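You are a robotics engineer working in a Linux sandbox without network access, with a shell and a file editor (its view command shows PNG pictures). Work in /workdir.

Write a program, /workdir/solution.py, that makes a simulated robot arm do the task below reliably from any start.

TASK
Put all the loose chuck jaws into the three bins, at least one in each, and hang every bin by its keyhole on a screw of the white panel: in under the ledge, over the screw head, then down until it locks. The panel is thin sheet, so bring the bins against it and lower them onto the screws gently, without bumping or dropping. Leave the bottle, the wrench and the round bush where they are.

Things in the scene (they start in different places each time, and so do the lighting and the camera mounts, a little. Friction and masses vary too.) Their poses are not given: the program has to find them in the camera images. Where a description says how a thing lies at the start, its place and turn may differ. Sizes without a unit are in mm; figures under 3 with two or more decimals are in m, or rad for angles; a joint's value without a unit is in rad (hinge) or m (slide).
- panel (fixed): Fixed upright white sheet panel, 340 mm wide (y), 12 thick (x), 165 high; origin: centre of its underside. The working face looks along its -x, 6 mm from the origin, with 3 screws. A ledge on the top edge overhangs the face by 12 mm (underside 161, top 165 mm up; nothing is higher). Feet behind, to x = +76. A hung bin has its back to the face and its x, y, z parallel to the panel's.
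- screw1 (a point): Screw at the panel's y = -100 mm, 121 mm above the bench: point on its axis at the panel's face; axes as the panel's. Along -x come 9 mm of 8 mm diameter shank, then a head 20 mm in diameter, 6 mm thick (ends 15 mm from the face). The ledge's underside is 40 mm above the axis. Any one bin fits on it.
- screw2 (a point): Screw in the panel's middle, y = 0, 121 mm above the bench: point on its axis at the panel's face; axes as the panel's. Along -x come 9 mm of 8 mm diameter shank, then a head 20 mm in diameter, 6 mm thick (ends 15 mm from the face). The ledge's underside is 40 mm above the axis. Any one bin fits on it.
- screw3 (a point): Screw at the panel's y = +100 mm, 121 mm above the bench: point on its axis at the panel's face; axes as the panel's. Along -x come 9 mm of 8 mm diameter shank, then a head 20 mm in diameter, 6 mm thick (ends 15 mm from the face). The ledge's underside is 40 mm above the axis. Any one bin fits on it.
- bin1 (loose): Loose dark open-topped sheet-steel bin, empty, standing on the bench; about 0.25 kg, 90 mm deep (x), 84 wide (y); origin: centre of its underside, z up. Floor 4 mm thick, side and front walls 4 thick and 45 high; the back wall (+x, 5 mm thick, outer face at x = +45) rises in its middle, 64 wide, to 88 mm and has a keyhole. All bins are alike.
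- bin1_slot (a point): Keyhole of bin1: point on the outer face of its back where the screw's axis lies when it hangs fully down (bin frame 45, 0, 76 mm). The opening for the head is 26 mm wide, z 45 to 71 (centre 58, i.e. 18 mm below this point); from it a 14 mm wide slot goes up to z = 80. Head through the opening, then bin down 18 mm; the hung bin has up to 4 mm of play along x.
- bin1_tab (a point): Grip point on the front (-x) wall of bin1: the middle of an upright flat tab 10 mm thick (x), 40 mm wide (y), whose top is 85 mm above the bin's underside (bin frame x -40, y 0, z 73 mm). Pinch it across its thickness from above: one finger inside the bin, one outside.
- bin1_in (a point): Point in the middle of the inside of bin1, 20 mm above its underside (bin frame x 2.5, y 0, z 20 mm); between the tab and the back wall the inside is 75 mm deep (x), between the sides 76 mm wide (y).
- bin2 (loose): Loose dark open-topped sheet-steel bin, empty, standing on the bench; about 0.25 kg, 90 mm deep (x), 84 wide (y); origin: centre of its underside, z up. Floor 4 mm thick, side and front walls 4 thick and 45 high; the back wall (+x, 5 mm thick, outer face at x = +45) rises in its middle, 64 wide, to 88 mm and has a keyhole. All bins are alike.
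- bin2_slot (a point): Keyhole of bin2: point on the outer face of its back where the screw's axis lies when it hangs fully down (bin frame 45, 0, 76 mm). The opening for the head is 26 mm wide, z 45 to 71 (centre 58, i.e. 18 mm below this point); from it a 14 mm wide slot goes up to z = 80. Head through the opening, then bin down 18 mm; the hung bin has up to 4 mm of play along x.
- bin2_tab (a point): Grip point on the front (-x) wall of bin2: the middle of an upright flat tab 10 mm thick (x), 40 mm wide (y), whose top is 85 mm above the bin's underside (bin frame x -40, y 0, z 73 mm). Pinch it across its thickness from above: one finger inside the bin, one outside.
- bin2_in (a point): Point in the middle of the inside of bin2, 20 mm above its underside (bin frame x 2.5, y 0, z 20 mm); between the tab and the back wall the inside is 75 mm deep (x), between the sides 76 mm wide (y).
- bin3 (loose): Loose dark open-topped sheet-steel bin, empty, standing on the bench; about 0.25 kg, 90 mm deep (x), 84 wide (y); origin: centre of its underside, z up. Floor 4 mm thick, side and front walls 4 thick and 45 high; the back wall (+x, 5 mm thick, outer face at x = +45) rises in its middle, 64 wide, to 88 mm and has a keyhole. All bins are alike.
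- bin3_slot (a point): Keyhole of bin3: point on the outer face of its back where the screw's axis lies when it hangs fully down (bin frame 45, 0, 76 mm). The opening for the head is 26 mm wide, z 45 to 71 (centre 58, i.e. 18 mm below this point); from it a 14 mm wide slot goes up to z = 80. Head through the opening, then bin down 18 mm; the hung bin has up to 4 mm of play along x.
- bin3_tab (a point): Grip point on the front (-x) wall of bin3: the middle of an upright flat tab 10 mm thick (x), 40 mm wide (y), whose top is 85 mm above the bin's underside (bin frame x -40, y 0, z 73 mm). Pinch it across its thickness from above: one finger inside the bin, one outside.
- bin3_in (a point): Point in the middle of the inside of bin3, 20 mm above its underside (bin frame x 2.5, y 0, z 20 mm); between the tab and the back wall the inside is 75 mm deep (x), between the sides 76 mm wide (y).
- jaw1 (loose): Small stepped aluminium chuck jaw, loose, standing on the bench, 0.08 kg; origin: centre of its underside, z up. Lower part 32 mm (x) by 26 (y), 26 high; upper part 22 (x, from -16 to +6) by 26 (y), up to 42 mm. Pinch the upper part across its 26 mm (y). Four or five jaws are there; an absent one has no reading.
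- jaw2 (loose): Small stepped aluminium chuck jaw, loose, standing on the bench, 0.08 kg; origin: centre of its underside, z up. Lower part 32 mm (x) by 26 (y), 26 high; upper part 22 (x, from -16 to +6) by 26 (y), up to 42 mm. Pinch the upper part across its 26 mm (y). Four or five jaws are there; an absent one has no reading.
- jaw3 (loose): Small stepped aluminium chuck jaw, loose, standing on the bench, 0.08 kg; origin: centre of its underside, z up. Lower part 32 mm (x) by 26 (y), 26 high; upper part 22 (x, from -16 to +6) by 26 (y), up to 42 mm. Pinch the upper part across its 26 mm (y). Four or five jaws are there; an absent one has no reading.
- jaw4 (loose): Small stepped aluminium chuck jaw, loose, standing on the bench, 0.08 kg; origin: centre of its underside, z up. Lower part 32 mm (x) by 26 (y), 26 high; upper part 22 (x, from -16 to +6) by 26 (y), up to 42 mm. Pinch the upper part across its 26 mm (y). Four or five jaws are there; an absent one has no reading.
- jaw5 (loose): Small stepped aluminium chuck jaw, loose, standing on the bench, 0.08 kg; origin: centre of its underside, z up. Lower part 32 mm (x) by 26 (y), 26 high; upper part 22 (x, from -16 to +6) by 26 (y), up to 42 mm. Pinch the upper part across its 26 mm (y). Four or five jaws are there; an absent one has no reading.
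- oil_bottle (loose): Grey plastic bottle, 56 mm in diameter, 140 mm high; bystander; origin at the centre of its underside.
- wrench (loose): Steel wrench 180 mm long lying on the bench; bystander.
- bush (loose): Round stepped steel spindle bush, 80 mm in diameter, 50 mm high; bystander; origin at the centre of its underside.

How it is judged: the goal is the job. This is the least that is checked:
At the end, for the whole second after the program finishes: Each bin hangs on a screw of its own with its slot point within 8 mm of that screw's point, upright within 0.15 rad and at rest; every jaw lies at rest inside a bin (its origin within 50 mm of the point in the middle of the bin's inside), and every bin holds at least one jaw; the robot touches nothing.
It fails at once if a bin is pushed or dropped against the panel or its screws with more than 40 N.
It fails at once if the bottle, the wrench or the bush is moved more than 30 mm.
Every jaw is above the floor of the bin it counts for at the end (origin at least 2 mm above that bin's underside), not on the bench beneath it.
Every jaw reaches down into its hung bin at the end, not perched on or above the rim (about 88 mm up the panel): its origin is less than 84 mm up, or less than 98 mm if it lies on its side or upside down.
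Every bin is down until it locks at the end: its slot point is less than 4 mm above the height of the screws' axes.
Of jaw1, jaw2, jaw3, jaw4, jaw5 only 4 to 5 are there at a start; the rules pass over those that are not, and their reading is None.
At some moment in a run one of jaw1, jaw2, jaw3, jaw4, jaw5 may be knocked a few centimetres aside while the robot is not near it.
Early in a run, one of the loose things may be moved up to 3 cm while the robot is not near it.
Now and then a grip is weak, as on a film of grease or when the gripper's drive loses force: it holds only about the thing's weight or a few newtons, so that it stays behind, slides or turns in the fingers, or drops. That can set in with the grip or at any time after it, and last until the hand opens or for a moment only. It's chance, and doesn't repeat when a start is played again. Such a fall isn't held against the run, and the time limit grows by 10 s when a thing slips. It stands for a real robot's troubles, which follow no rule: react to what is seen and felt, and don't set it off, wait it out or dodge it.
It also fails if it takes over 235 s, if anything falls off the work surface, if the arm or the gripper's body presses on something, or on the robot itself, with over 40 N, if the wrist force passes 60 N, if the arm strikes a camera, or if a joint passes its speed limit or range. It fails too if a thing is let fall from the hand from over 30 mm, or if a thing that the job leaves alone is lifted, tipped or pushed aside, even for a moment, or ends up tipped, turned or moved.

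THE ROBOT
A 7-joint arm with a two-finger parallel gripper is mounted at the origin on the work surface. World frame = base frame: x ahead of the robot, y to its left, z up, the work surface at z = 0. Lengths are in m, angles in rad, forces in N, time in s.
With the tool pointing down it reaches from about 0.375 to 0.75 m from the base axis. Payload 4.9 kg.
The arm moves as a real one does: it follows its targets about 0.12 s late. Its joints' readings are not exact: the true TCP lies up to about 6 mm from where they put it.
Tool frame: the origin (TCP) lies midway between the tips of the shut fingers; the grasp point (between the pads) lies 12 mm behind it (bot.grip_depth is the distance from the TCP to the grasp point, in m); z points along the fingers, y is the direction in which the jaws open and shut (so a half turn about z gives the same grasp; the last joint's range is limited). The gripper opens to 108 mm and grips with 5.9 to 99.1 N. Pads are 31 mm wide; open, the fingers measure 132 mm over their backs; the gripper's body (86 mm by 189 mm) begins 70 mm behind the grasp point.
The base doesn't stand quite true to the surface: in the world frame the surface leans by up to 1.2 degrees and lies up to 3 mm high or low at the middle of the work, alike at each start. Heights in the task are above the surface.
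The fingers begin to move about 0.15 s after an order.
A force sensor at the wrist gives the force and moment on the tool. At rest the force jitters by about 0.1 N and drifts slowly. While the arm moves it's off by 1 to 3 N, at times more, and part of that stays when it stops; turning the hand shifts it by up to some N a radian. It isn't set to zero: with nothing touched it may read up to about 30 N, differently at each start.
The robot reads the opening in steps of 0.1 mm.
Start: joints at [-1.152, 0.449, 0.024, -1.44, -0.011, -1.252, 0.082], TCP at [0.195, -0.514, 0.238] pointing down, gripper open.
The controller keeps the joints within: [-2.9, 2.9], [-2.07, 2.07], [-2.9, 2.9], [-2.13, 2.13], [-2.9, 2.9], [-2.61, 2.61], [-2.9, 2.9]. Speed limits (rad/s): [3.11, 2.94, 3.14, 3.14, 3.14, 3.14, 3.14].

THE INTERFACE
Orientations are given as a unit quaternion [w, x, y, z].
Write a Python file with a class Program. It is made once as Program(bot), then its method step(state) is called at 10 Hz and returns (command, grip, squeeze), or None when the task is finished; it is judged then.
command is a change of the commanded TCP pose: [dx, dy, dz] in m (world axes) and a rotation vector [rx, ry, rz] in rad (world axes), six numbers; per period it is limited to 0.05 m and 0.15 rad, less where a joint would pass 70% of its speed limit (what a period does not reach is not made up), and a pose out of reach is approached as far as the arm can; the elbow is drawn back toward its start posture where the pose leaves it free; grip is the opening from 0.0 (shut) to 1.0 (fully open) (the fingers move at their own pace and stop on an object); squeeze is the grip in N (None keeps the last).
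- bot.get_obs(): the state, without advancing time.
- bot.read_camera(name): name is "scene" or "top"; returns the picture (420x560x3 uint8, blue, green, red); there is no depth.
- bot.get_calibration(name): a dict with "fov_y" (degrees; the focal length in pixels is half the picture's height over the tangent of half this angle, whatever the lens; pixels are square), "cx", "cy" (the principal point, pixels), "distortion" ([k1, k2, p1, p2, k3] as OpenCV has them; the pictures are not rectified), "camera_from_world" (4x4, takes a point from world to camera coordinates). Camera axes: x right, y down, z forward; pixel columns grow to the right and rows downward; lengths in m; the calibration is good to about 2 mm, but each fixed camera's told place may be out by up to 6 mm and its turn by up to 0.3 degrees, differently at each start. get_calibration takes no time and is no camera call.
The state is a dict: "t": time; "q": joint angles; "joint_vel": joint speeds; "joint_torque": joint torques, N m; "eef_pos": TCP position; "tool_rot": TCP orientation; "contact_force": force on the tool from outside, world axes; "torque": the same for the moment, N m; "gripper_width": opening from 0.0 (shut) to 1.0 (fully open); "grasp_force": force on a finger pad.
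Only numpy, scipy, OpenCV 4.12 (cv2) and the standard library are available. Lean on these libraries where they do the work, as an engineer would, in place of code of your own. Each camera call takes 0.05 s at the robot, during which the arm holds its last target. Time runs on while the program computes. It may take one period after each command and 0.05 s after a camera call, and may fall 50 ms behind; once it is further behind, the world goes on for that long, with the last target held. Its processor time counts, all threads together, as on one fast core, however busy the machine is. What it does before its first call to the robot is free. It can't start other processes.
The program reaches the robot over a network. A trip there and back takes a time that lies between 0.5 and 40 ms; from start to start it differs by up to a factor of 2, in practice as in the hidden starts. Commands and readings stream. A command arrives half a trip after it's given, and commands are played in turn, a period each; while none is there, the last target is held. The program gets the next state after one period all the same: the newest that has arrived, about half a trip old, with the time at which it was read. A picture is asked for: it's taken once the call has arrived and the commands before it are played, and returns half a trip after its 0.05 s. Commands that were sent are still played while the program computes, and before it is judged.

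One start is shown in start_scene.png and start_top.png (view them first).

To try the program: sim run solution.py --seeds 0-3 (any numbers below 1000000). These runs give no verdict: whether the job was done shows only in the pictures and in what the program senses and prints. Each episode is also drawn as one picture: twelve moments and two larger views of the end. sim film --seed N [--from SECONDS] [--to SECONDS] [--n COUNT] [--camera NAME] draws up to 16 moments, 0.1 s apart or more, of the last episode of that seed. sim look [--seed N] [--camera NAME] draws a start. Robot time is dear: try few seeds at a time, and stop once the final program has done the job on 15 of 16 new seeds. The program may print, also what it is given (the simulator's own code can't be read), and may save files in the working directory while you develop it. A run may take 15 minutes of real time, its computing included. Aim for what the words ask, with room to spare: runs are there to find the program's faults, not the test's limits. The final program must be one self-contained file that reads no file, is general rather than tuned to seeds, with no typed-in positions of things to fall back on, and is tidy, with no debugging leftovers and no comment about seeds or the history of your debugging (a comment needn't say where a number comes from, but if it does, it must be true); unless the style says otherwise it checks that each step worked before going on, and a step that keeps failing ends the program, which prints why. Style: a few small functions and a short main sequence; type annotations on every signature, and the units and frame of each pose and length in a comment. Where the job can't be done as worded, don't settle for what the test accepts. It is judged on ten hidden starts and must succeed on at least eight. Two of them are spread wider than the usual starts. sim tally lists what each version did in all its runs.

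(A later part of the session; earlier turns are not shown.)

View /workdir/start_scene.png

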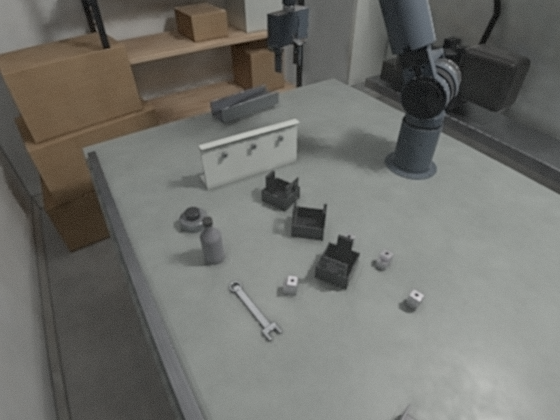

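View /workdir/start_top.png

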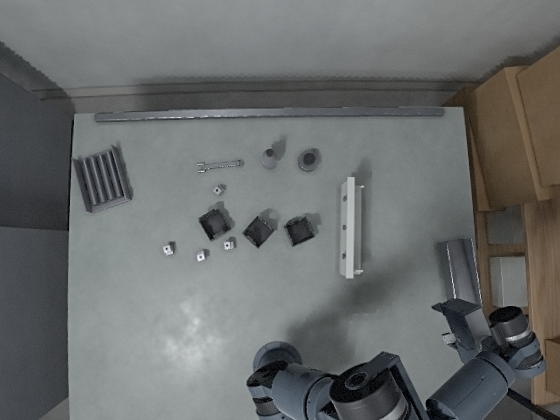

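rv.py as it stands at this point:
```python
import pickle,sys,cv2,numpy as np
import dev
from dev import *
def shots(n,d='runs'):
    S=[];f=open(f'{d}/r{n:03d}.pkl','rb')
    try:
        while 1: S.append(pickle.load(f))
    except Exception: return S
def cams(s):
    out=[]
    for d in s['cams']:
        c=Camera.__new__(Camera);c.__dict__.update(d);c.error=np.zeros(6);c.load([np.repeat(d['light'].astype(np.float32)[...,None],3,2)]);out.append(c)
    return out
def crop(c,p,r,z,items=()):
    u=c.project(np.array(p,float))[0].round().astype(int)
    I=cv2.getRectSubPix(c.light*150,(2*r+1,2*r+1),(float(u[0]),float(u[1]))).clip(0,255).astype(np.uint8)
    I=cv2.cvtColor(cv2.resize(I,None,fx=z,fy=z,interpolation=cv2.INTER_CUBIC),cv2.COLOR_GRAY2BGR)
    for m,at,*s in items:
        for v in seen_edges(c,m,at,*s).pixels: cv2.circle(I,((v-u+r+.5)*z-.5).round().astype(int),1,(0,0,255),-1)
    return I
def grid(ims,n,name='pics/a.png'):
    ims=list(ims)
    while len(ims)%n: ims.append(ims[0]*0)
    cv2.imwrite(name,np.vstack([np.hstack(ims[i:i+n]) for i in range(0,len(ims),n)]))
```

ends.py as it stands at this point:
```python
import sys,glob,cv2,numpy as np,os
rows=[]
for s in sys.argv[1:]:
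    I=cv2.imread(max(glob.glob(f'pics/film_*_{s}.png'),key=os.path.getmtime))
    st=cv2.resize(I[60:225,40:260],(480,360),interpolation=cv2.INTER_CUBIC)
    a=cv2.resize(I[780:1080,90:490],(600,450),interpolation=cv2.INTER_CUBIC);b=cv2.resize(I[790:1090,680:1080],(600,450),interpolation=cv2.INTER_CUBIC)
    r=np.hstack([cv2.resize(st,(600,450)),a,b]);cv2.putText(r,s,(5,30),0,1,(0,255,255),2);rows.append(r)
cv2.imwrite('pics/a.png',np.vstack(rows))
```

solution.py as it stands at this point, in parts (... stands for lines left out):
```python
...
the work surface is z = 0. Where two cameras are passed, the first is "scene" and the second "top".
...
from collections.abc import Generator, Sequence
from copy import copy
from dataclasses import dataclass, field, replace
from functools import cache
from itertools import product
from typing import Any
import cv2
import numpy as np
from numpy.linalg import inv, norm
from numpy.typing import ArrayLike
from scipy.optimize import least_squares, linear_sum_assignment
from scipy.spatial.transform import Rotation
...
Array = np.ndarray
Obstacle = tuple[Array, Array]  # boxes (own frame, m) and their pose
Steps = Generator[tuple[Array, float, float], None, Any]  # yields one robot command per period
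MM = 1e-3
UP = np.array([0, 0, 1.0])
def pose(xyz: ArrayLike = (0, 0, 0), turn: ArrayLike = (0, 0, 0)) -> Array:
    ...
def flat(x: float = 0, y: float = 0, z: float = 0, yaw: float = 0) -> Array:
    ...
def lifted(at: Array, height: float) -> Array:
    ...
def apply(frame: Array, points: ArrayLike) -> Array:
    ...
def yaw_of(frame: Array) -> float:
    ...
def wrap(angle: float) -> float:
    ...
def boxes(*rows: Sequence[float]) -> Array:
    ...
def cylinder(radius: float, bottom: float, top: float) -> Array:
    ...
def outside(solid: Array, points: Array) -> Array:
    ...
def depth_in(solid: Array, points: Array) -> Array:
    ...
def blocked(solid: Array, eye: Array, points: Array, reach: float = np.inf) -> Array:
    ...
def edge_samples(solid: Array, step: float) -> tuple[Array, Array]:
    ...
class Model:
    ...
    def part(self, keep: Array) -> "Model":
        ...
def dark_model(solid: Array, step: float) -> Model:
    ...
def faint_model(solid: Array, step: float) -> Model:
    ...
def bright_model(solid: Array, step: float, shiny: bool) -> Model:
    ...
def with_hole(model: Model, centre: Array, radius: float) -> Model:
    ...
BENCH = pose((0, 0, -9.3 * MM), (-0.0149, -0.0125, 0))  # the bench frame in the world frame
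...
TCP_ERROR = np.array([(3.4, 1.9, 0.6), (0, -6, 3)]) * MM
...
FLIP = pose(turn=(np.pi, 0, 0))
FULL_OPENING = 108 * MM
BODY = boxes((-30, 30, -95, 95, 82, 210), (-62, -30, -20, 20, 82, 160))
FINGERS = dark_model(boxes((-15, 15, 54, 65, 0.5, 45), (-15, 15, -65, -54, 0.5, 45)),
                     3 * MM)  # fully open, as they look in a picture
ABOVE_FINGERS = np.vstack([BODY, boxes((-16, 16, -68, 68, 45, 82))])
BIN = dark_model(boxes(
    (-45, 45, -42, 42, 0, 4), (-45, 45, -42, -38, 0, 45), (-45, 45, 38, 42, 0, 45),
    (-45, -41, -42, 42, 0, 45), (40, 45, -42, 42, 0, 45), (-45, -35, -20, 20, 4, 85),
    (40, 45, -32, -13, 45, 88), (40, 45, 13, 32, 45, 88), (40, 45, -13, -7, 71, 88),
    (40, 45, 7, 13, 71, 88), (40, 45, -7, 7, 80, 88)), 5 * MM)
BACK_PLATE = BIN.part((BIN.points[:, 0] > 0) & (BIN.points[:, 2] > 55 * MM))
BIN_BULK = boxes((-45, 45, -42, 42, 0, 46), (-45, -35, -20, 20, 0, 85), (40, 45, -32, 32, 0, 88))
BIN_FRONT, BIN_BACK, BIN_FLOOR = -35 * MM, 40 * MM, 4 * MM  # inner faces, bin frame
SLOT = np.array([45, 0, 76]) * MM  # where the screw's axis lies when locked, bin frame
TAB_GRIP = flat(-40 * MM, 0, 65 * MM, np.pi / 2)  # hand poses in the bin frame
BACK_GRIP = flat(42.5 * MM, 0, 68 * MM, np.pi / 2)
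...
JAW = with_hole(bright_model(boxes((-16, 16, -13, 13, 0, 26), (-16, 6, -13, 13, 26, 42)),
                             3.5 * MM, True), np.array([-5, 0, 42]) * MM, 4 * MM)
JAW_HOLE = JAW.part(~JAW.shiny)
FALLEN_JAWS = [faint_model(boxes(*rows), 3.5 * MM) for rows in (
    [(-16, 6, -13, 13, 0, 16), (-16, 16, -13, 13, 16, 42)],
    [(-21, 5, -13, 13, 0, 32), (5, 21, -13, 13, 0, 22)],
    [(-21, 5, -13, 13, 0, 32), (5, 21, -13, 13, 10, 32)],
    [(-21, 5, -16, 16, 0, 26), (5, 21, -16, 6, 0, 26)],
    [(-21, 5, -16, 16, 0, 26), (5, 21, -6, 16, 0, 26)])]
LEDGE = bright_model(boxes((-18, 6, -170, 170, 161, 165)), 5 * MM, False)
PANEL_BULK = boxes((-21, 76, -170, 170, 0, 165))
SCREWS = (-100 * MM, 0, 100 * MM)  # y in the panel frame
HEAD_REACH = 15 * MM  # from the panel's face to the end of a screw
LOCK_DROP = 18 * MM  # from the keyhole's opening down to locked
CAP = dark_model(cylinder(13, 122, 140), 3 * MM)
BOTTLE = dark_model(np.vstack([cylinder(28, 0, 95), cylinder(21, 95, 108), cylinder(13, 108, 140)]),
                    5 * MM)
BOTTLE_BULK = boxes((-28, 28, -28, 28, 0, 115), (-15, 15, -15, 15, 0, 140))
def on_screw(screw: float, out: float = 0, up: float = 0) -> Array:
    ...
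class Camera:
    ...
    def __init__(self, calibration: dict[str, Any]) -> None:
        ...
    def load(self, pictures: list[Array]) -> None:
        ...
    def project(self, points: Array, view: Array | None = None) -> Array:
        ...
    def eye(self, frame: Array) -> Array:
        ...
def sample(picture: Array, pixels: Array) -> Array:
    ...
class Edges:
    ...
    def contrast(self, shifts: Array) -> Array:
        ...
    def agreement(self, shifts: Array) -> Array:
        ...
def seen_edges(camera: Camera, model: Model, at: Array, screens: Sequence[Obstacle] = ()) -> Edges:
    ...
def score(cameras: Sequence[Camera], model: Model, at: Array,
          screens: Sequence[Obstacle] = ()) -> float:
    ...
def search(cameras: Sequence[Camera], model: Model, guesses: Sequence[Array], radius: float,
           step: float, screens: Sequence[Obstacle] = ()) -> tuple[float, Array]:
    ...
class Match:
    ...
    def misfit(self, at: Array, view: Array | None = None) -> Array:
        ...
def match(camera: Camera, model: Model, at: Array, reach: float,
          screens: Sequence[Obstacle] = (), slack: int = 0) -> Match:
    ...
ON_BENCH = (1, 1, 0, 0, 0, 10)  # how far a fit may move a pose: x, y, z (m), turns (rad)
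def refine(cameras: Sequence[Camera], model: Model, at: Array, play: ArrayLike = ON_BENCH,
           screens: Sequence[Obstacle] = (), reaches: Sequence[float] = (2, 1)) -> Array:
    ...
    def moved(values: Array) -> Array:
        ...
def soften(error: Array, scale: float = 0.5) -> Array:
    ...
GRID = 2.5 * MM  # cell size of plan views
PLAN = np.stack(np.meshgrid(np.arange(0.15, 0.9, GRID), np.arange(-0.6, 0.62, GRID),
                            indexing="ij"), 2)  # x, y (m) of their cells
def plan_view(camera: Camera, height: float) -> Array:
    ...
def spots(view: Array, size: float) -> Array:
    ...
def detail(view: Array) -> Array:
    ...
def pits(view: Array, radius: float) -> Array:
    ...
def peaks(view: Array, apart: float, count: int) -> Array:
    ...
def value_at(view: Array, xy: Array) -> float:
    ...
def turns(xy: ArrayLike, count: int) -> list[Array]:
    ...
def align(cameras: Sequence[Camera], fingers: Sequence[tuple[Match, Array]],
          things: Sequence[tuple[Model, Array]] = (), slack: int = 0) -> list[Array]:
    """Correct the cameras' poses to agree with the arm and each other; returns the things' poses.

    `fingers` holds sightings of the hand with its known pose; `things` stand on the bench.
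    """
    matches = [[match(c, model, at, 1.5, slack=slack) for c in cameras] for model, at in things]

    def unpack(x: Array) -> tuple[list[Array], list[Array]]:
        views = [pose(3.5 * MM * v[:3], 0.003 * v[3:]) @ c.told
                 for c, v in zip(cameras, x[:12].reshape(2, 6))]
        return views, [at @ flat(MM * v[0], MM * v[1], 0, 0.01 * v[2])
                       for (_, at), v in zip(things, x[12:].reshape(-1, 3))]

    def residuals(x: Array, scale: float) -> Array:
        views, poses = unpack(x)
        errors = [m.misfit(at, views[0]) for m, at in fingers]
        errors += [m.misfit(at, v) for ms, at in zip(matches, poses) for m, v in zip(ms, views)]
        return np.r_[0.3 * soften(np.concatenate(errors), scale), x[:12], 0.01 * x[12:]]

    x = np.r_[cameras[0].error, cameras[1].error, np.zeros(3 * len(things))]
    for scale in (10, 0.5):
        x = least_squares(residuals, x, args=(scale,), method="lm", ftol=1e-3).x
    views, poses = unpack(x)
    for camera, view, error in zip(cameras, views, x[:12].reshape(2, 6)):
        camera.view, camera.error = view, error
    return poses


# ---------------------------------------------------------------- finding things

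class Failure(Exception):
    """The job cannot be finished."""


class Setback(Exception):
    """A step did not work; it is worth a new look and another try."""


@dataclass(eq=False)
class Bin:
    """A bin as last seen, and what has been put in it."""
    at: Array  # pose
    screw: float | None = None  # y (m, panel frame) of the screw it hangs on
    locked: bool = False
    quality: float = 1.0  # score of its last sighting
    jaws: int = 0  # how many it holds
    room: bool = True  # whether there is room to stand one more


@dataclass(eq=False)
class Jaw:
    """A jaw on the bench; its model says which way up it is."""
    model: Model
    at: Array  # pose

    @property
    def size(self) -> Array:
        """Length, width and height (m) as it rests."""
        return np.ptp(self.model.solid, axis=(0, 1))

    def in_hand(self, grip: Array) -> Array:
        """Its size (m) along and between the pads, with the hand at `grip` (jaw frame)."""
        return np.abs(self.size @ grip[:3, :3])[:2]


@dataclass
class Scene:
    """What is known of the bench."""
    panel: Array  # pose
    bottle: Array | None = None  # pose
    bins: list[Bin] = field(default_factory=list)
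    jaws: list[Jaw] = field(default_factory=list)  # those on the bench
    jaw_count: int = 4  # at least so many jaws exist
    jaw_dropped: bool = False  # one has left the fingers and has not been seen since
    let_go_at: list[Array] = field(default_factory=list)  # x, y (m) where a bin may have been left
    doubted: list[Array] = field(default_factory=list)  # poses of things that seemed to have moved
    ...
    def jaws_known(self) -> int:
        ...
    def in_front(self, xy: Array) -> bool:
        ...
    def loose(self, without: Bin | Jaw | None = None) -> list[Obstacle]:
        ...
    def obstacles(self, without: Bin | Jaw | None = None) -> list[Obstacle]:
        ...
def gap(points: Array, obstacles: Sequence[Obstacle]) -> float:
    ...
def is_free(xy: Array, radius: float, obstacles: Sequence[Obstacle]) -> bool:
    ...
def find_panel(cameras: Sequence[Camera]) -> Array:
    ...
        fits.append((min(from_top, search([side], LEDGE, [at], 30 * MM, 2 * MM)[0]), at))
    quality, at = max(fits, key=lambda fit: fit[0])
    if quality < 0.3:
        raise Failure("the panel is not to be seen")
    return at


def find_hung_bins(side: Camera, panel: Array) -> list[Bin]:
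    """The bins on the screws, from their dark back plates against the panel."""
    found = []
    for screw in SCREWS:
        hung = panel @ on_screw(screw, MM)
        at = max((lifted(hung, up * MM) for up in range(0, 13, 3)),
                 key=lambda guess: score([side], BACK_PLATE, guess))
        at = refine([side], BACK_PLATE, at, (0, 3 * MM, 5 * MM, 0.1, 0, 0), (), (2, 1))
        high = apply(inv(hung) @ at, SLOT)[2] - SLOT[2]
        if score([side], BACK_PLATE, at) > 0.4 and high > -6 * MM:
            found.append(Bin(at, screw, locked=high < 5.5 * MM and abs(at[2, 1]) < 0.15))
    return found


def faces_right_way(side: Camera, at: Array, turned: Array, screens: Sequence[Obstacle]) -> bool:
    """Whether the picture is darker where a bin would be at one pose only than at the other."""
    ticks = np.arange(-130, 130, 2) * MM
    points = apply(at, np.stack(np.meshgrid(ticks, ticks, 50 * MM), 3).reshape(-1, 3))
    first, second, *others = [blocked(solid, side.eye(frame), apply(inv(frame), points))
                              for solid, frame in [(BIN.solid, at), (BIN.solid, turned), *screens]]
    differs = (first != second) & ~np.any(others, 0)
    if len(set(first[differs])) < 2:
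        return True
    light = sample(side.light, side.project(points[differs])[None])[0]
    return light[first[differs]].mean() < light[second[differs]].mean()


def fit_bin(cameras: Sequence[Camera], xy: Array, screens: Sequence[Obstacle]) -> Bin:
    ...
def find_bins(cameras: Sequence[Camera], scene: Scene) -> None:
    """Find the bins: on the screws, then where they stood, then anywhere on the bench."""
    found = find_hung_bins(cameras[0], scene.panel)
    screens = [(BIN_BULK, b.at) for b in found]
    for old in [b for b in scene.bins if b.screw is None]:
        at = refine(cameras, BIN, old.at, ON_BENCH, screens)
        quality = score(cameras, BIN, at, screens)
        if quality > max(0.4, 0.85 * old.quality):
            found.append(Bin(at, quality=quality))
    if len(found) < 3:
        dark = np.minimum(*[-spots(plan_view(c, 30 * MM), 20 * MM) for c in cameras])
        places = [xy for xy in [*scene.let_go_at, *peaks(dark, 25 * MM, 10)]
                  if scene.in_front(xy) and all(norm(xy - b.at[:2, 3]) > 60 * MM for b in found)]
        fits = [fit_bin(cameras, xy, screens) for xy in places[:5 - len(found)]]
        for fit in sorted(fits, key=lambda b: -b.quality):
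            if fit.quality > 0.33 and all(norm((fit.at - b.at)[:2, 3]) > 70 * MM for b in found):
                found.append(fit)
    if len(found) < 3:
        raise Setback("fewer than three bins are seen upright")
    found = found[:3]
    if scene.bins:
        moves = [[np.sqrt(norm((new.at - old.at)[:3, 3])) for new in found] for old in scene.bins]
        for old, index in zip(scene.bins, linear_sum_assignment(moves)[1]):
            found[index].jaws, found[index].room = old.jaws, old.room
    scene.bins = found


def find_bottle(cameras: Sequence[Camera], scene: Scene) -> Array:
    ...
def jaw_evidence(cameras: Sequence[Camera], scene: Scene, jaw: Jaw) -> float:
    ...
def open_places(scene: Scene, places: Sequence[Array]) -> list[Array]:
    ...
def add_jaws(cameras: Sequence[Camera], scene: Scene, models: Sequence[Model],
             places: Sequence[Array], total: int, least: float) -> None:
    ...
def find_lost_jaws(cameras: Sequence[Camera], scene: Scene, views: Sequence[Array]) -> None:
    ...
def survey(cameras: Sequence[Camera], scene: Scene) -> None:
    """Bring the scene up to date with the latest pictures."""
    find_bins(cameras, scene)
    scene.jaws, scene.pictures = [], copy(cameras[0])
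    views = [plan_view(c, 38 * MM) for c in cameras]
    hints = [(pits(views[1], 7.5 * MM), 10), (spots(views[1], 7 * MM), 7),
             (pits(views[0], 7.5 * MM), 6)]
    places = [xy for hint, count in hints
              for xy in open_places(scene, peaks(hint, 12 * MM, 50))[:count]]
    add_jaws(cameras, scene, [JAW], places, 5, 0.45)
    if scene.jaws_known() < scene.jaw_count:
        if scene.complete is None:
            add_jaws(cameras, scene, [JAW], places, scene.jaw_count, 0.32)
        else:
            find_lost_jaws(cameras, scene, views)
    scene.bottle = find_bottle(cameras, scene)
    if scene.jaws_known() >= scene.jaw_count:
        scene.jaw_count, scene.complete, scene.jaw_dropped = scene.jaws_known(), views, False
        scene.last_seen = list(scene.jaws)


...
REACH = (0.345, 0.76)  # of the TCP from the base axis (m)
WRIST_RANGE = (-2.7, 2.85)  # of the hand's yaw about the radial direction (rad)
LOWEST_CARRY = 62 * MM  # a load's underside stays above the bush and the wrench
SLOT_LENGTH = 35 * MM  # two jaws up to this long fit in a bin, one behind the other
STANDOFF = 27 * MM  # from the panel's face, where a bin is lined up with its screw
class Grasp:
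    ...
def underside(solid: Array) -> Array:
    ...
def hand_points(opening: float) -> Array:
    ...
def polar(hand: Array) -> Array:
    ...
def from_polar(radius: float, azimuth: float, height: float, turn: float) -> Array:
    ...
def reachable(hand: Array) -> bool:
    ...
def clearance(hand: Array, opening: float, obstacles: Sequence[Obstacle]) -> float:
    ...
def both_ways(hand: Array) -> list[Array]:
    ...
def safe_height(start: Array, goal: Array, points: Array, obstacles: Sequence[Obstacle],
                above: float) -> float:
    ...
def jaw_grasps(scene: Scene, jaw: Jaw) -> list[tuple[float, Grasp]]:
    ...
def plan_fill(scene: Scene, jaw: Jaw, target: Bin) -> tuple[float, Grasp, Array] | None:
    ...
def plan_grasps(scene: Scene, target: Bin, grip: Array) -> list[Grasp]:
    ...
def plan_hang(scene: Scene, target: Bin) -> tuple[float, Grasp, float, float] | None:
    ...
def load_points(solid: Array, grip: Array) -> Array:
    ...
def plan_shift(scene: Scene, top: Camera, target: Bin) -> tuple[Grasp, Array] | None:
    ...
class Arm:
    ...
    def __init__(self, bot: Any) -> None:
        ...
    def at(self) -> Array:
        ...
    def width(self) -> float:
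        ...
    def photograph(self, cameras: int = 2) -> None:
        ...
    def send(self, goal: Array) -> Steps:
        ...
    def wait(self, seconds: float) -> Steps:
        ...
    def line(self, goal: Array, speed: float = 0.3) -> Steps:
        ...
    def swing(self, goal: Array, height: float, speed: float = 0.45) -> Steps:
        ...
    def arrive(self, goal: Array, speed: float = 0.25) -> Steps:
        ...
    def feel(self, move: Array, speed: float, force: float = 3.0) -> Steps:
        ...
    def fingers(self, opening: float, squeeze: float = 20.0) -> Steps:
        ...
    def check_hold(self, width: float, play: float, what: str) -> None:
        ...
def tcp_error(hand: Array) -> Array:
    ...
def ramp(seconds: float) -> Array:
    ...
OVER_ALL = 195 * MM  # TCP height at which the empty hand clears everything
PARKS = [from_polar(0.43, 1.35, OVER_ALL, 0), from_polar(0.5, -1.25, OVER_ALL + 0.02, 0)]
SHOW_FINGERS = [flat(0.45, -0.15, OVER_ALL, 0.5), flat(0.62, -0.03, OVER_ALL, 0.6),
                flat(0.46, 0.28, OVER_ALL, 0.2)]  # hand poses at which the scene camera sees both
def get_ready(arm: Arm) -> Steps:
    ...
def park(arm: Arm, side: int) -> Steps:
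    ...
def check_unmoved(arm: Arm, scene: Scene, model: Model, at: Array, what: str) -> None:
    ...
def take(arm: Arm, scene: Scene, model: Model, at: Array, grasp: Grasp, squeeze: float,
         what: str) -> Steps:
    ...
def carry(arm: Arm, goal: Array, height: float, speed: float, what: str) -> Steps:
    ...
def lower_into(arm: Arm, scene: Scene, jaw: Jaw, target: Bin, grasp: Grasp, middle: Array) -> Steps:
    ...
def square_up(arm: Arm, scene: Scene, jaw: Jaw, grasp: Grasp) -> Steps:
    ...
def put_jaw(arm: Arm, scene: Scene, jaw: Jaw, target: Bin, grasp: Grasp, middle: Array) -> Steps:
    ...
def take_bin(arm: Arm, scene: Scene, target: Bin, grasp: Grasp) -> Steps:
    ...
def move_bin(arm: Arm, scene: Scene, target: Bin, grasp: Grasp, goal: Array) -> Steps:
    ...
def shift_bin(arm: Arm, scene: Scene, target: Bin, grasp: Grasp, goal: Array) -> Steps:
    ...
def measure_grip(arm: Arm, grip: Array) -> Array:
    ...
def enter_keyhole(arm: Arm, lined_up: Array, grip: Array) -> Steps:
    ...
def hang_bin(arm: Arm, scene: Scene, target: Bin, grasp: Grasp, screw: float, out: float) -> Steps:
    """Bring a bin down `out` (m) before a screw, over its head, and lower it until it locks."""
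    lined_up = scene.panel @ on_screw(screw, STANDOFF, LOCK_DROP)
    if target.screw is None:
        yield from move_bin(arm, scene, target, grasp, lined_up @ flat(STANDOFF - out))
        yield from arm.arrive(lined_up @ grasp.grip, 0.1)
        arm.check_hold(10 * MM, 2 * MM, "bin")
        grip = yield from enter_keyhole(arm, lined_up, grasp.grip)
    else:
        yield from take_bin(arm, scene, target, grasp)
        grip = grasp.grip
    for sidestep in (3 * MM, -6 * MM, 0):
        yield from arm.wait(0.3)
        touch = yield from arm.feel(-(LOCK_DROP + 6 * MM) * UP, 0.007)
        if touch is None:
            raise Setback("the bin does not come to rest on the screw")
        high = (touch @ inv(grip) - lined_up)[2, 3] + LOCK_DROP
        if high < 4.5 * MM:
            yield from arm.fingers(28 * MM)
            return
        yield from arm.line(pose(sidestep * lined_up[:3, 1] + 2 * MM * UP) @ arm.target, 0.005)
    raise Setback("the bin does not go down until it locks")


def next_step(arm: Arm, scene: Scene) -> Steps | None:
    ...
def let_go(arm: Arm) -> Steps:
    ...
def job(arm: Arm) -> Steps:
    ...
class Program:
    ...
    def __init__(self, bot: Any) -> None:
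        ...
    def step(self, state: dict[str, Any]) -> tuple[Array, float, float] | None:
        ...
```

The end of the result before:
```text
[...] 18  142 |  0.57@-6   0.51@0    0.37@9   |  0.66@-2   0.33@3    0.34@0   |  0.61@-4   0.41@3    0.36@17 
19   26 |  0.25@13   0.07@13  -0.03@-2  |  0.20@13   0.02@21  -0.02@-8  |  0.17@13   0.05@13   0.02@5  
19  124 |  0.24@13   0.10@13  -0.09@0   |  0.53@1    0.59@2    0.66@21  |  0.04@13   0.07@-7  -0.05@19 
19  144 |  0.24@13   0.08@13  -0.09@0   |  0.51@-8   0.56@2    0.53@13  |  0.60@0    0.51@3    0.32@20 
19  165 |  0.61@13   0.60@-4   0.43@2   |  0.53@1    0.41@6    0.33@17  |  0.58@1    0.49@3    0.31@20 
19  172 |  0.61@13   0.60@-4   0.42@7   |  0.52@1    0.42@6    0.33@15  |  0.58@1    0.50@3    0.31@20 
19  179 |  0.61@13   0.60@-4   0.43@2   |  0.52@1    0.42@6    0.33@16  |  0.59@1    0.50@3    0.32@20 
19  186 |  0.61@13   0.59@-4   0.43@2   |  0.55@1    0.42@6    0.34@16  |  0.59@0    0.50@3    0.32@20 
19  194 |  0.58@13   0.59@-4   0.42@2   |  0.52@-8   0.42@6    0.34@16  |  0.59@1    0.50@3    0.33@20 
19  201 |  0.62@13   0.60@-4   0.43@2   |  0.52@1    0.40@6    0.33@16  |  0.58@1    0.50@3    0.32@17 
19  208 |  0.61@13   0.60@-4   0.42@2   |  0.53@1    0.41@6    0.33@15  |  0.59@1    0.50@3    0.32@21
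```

```bash
cd /workdir; export OMP_NUM_THREADS=1 OPENBLAS_NUM_THREADS=1; cat > e14.py <<'E'
exec(open('ed.py').read())
between('def find_hung_bins','def faces_right_way','''def find_hung_bins(side: Camera, scene: Scene) -> list[Bin]:
    """The bins on the screws, from their dark back plates; locked if felt or seen to be down."""
    found, ledge = [], [(LEDGE.solid, scene.panel)]
    for screw in SCREWS:
        hung = scene.panel @ on_screw(screw, MM)
        beside = [(BIN_BULK, scene.panel @ on_screw(s)) for s in SCREWS if s != screw]
        high = max(np.arange(-2, 13, 2) * MM,
                   key=lambda up: score([side], BIN, lifted(hung, up), ledge + beside)
                   + score([side], BACK_PLATE, lifted(hung, up)))
        quality = search([side], BACK_PLATE, [lifted(hung, high)], 2 * MM, MM, ledge)[0]
        if quality > 0.2: print("   hung", screw, round(quality, 2), round(high / MM, 1))  #D
        if quality > 0.38:
            locked = screw in scene.felt_locked or high < 5 * MM
            found.append(Bin(hung if locked else lifted(hung, high), screw, locked))
    return found


''')
rep("find_hung_bins(cameras[0], scene.panel)","find_hung_bins(cameras[0], scene)")
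rep("    doubted: list","    felt_locked: list[float] = field(default_factory=list)  # screws on which a bin was felt to lock\n    doubted: list")
rep("""            yield from arm.fingers(28 * MM)
""","""            scene.felt_locked.append(screw)
            yield from arm.fingers(28 * MM)
""")
save()
E
python3 e14.py; cat > t25.py <<'E'
from rv import *
import io,contextlib,time
from multiprocessing import Pool
def f(n):
    S=[s for s in shots(n) if s['n']==2];out=[]
    with contextlib.redirect_stdout(io.StringIO()):
        C=cams(S[1]);P=refine(C,LEDGE,find_panel(C))
    for s in [S[1]]+[s for s in S if s['t']>70][-9:]:
        with contextlib.redirect_stdout(io.StringIO()) as o:
            c=cams(s)[0];t=time.process_time();find_hung_bins(c,Scene(P));t=time.process_time()-t
        out.append(f"{n} {s['t']:4.0f} {t:.2f}"+o.getvalue().replace('\n',' |'))
    return '\n'.join(out)
for r in Pool(4).map(f,[1,2,3,4,5,6,7,8,9,17,18,19]):print(r)
E
python3 t25.py
```

```text
1   17 0.07
1   92 0.07
1  110 0.07   hung 0.1 0.64 -2.0 |
1  131 0.07   hung 0 0.62 2.0 |   hung 0.1 0.64 0.0 |
1  145 0.07   hung 0 0.61 2.0 |   hung 0.1 0.64 0.0 |
1  165 0.07   hung 0 0.62 2.0 |   hung 0.1 0.62 2.0 |
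1  169 0.07   hung 0 0.62 2.0 |   hung 0.1 0.64 0.0 |
1  172 0.07   hung 0 0.61 2.0 |   hung 0.1 0.64 0.0 |
1  175 0.07   hung 0 0.61 2.0 |   hung 0.1 0.64 0.0 |
1  179 0.07   hung 0 0.62 2.0 |   hung 0.1 0.64 0.0 |
2   24 0.07
2   83 0.07   hung -0.1 0.67 -2.0 |
2   92 0.07   hung -0.1 0.67 -2.0 |
2  111 0.07   hung -0.1 0.67 0.0 |   hung 0 0.63 0.0 |
2  126 0.07   hung -0.1 0.67 0.0 |   hung 0 0.63 0.0 |
2  146 0.07   hung -0.1 0.67 0.0 |   hung 0 0.63 0.0 |   hung 0.1 0.65 -2.0 |
2  149 0.07   hung -0.1 0.67 0.0 |   hung 0 0.63 0.0 |   hung 0.1 0.65 -2.0 |
2  152 0.07   hung -0.1 0.67 0.0 |   hung 0 0.63 0.0 |   hung 0.1 0.65 -2.0 |
2  155 0.07   hung -0.1 0.67 0.0 |   hung 0 0.63 0.0 |   hung 0.1 0.65 -2.0 |
3   23 0.07
3   84 0.07   hung 0.1 0.69 0.0 |
3  105 0.07   hung -0.1 0.66 -2.0 |   hung 0.1 0.69 -2.0 |
3  119 0.07   hung -0.1 0.67 -2.0 |   hung 0.1 0.69 -2.0 |
3  144 0.07   hung -0.1 0.67 -2.0 |   hung 0 0.69 -2.0 |   hung 0.1 0.69 -2.0 |
4   23 0.07
4   76 0.07
4   91 0.07
4  105 0.08
4  122 0.07   hung 0 0.73 -2.0 |
4  141 0.07   hung 0 0.72 -2.0 |   hung 0.1 0.72 0.0 |
4  162 0.07   hung -0.1 0.74 -2.0 |   hung 0 0.72 -2.0 |   hung 0.1 0.72 0.0 |
5   22 0.07
5   74 0.08
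5   90 0.07
5  107 0.07   hung -0.1 0.56 0.0 |
5  128 0.07   hung -0.1 0.56 0.0 |   hung 0 0.59 2.0 |
5  143 0.07   hung -0.1 0.57 0.0 |   hung 0 0.6 2.0 |
5  163 0.07   hung -0.1 0.57 0.0 |   hung 0 0.61 2.0 |   hung 0.1 0.58 0.0 |
6   22 0.07
6   83 0.07   hung 0 0.59 2.0 |
6  104 0.07   hung -0.1 0.51 2.0 |   hung 0 0.58 2.0 |
6  125 0.07   hung -0.1 0.52 2.0 |   hung 0 0.57 2.0 |   hung 0.1 0.62 2.0 |
7   24 0.07
7   81 0.07
7   99 0.07   hung 0 0.74 0.0 |
7  117 0.07   hung 0 0.74 0.0 |   hung 0.1 0.73 0.0 |
7  139 0.07   hung -0.1 0.75 0.0 |   hung 0 0.73 0.0 |   hung 0.1 0.74 0.0 |
8   17 0.07
8   80 0.07
8   98 0.07
8  119 0.07   hung 0 0.57 2.0 |
8  142 0.07   hung -0.1 0.49 2.0 |   hung 0 0.57 2.0 |
8  164 0.07   hung -0.1 0.49 0.0 |   hung 0 0.56 4.0 |   hung 0.1 0.61 2.0 |
9   18 0.07
9   70 0.07
9   84 0.07
9   98 0.07
9  113 0.07
9  129 0.07
9  152 0.07   hung 0 0.56 2.0 |
9  179 0.07   hung -0.1 0.6 2.0 |   hung 0 0.52 4.0 |
9  194 0.07   hung -0.1 0.59 2.0 |   hung 0 0.54 4.0 |
9  214 0.07   hung -0.1 0.6 2.0 |   hung 0 0.52 4.0 |   hung 0.1 0.53 4.0 |
17   24 0.07
17   75 0.07
17   91 0.07
17  107 0.07
17  125 0.07
17  145 0.07   hung 0 0.51 -2.0 |
17  164 0.07   hung -0.1 0.54 4.0 |   hung 0 0.5 0.0 |
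17  178 0.07   hung -0.1 0.53 4.0 |   hung 0 0.51 -2.0 |
17  198 0.07   hung -0.1 0.53 4.0 |   hung 0 0.5 -2.0 |   hung 0.1 0.6 2.0 |
18   28 0.07
18   71 0.07
18   90 0.07   hung 0 0.68 0.0 |
18   99 0.07   hung 0 0.67 0.0 |
18  119 0.07   hung 0 0.67 0.0 |   hung 0.1 0.61 2.0 |
18  142 0.07   hung -0.1 0.56 0.0 |   hung 0 0.64 2.0 |   hung 0.1 0.6 2.0 |
19   26 0.07   hung -0.1 0.26 12.0 |   hung 0 0.22 12.0 |   hung 0.1 0.23 12.0 |
19  124 0.07   hung -0.1 0.26 12.0 |   hung 0 0.54 0.0 |
19  144 0.07   hung -0.1 0.26 12.0 |   hung 0 0.51 2.0 |   hung 0.1 0.6 0.0 |
19  165 0.07   hung -0.1 0.46 -2.0 |   hung 0 0.53 2.0 |   hung 0.1 0.59 2.0 |
19  172 0.07   hung -0.1 0.46 -2.0 |   hung 0 0.52 2.0 |   hung 0.1 0.58 2.0 |
19  179 0.07   hung -0.1 0.48 -2.0 |   hung 0 0.52 2.0 |   hung 0.1 0.59 2.0 |
19  186 0.07   hung -0.1 0.47 -2.0 |   hung 0 0.55 2.0 |   hung 0.1 0.59 2.0 |
19  194 0.07   hung -0.1 0.62 12.0 |   hung 0 0.51 4.0 |   hung 0.1 0.59 2.0 |
19  201 0.07   hung -0.1 0.49 -2.0 |   hung 0 0.52 2.0 |   hung 0.1 0.59 2.0 |
19  208 0.07   hung -0.1 0.46 -2.0 |   hung 0 0.53 2.0 |   hung 0.1 0.59 2.0 |
```

```bash
cd /workdir; export OMP_NUM_THREADS=1 OPENBLAS_NUM_THREADS=1; cat > e15.py <<'E'
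exec(open('ed.py').read())
between('def find_hung_bins','def faces_right_way','''def find_hung_bins(side: Camera, scene: Scene) -> list[Bin]:
    """The bins on the screws. One counts as locked if it was felt to lock, or is seen fully down."""
    found, ledge = [], [(LEDGE.solid, scene.panel)]
    for screw in SCREWS:
        hung = scene.panel @ on_screw(screw, MM)
        beside = [(BIN_BULK, scene.panel @ on_screw(s)) for s in SCREWS if s != screw]
        quality, high = max((search([side], BACK_PLATE, [lifted(hung, up)], MM, MM, ledge)[0] / 2
                             + score([side], BIN, lifted(hung, up), ledge + beside) / 2, up)
                            for up in np.arange(-2, 11, 2) * MM)
        if quality > 0.12: print("   hung", screw, round(quality, 2), round(high / MM, 1))  #D
        if quality > 0.28:
            locked = screw in scene.felt_locked or high < 5 * MM
            found.append(Bin(hung if locked else lifted(hung, high), screw, locked))
    return found


''')
rep("One counts as locked if it was felt to lock, or is seen fully down.","One counts as locked if it was felt to lock or is seen fully down.")
save()
E
python3 e15.py; python3 t25.py | grep hung | awk 'NR%2'; sed -i '/^S=\[s for s in shots(10)/,$d' t14.py; python3 t14.py | sort -n | sed 's/bin 0[^]]*]//g; s/way [-0-9. ]*//g'
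```

```text
1  110 0.07   hung 0.1 0.6 0.0 |
1  145 0.07   hung 0 0.51 2.0 |   hung 0.1 0.57 0.0 |
1  169 0.07   hung 0 0.47 4.0 |   hung 0.1 0.51 0.0 |
1  175 0.06   hung 0 0.46 2.0 |   hung 0.1 0.5 0.0 |
2   83 0.06   hung -0.1 0.65 -2.0 |
2  111 0.07   hung -0.1 0.58 0.0 |   hung 0 0.5 0.0 |
2  146 0.06   hung -0.1 0.58 0.0 |   hung 0 0.45 0.0 |   hung 0.1 0.52 -2.0 |
2  152 0.07   hung -0.1 0.57 0.0 |   hung 0 0.45 0.0 |   hung 0.1 0.52 -2.0 |
3   84 0.07   hung 0.1 0.69 -2.0 |
3  119 0.07   hung -0.1 0.65 -2.0 |   hung 0.1 0.69 -2.0 |
4  122 0.06   hung 0 0.72 -2.0 |
4  162 0.07   hung -0.1 0.74 -2.0 |   hung 0 0.7 -2.0 |   hung 0.1 0.68 0.0 |
5  128 0.06   hung -0.1 0.52 2.0 |   hung 0 0.49 2.0 |
5  163 0.07   hung -0.1 0.54 2.0 |   hung 0 0.47 2.0 |   hung 0.1 0.51 0.0 |
6  104 0.07   hung -0.1 0.51 2.0 |   hung 0 0.53 2.0 |
7   99 0.06   hung 0 0.72 0.0 |
7  139 0.07   hung -0.1 0.72 0.0 |   hung 0 0.67 0.0 |   hung 0.1 0.71 0.0 |
8  142 0.07   hung -0.1 0.49 0.0 |   hung 0 0.54 2.0 |
9  152 0.06   hung 0 0.55 2.0 |
9  194 0.07   hung -0.1 0.56 2.0 |   hung 0 0.48 4.0 |
17  145 0.06   hung 0 0.48 -2.0 |
17  178 0.07   hung -0.1 0.4 4.0 |   hung 0 0.42 -2.0 |
18   90 0.06   hung 0 0.62 0.0 |
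18  119 0.06   hung 0 0.57 0.0 |   hung 0.1 0.5 2.0 |
19  124 0.06   hung 0 0.56 2.0 |
19  165 0.06   hung -0.1 0.51 -2.0 |   hung 0 0.46 2.0 |   hung 0.1 0.53 2.0 |
19  179 0.06   hung -0.1 0.53 -2.0 |   hung 0 0.46 4.0 |   hung 0.1 0.54 2.0 |
19  194 0.06   hung -0.1 0.49 -2.0 |   hung 0 0.46 4.0 |   hung 0.1 0.54 2.0 |
19  208 0.06   hung -0.1 0.52 -2.0 |   hung 0 0.46 4.0 |   hung 0.1 0.54 2.0 |
0 0.97  [0.78, 0.81, 0.81, 0.82] [0.8  0.03]
1 1.0  [0.77, 0.7, 0.78, 0.74, 0.8] [0.79 0.03]
2 0.97  jaw 0.37 0 [0.753 0.206]  [0.82, 0.82, 0.8, 0.79, 0.76] [0.78 0.02]
3 1.02  [0.84, 0.8, 0.82, 0.81] [ 0.76 -0.01]
4 0.98  [0.82, 0.82, 0.81, 0.78] [0.75 0.02]
5 1.01  [0.8, 0.78, 0.77, 0.79] [0.76 0.04]
6 0.96  [0.82, 0.74, 0.77, 0.8, 0.76] [0.73 0.06]
7 1.0  [0.81, 0.79, 0.77, 0.78, 0.78] [0.75 0.06]
8 0.98  [0.74, 0.72, 0.74, 0.71] [0.76 0.05]
9 1.04  [0.79, 0.79, 0.72, 0.79, 0.8] [0.79 0.03]
10 0.97  [0.83, 0.7, 0.76, 0.7] [0.77 0.06]
11 1.04  jaw 0.54 0 [0.401 0.301]  [0.76, 0.75, 0.74, 0.72] [0.78 0.06]
12 0.97  [0.84, 0.83, 0.82, 0.78] [0.77 0.11]
13 1.03  [0.8, 0.81, 0.84, 0.83] [0.77 0.04]
14 0.99  [0.79, 0.82, 0.75, 0.83, 0.77] [0.76 0.04]
15 1.04  [0.83, 0.83, 0.78, 0.71, 0.72] [0.74 0.07]
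16 1.08  [0.82, 0.83, 0.81, 0.81, 0.83] [ 0.77 -0.  ]
17 1.08  [0.71, 0.75, 0.75, 0.69] [0.76 0.04]
18 1.07  jaw 0.5 0 [0.427 0.453] jaw 0.34 0 [0.747 0.129]  [0.77, 0.69, 0.66, 0.67, 0.67] [0.8  0.07]
19 1.07  jaw 0.36 0 [0.724 0.147] jaw 0.36 0 [0.746 0.171]  [0.78, 0.78, 0.77, 0.72, 0.77] [0.76 0.08]
20 1.06  [0.84, 0.8, 0.82, 0.8] [ 0.75 -0.01]
21 1.04  [0.8, 0.78, 0.74, 0.76] [0.76 0.04]
22 1.06  [0.75, 0.75, 0.72, 0.68] [0.76 0.05]
23 1.06  [0.83, 0.82, 0.8, 0.78, 0.76] [0.78 0.02]
24 1.02  [0.75, 0.75, 0.72, 0.68] [0.76 0.05]
25 1.01  [0.82, 0.73, 0.77, 0.8, 0.75] [0.73 0.06]
26 1.04  [0.78, 0.79, 0.73, 0.82, 0.79] [0.79 0.03]
27 1.03  [0.82, 0.78, 0.78, 0.78, 0.79] [0.75 0.06]
```

```bash
cd /workdir; export OMP_NUM_THREADS=1 OPENBLAS_NUM_THREADS=1; sed -i 's/places, 5, 0.45)/places, 5, 0.5)/' dev.py; grep -v '#D$' dev.py > solution.py; awk 'length>100' solution.py; python3 -m pyflakes solution.py; sim run solution.py --seeds 200-203 | grep -v drawn; python3 ends.py 200 201 202 203
```

View /workdir/pics/a.png

```text
seed 200: ran (147.15 s, 15.77 s of it while the program computed)
  peaks (forces smoothed over 0.04 s; joint_speed as a share of its limit): {'wrist_N': 10.92, 'joint_speed': 0.41}
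  printed:
    96 s: the bin stands the other way round
    Done: every bin hangs on its screw with its jaws.
seed 201: stopped at 235.01 s: out of time (235.01 s, 24.8 s of it while the program computed)
  peaks (forces smoothed over 0.04 s; joint_speed as a share of its limit): {'wrist_N': 24.47, 'joint_speed': 0.45}
  printed:
    100 s: the bin does not sit straight in the fingers
    123 s: the bin does not sit straight in the fingers
    144 s: the bin does not sit straight in the fingers
    197 s: the bin stands the other way round
    208 s: the bin does not sit straight in the fingers
    226 s: the bin does not sit straight in the fingers
seed 202: ran (158.1 s, 17.66 s of it while the program computed)
  peaks (forces smoothed over 0.04 s; joint_speed as a share of its limit): {'wrist_N': 17.07, 'joint_speed': 0.37}
  printed:
    30 s: the jaw seems to have moved
    Done: every bin hangs on its screw with its jaws.
seed 203: ran (144.08 s, 15.8 s of it while the program computed)
  peaks (forces smoothed over 0.04 s; joint_speed as a share of its limit): {'wrist_N': 17.17, 'joint_speed': 0.41}
  printed:
    78 s: the bin is not held properly (opening 0.6 mm)
    Done: every bin hangs on its screw with its jaws.
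4 run
```

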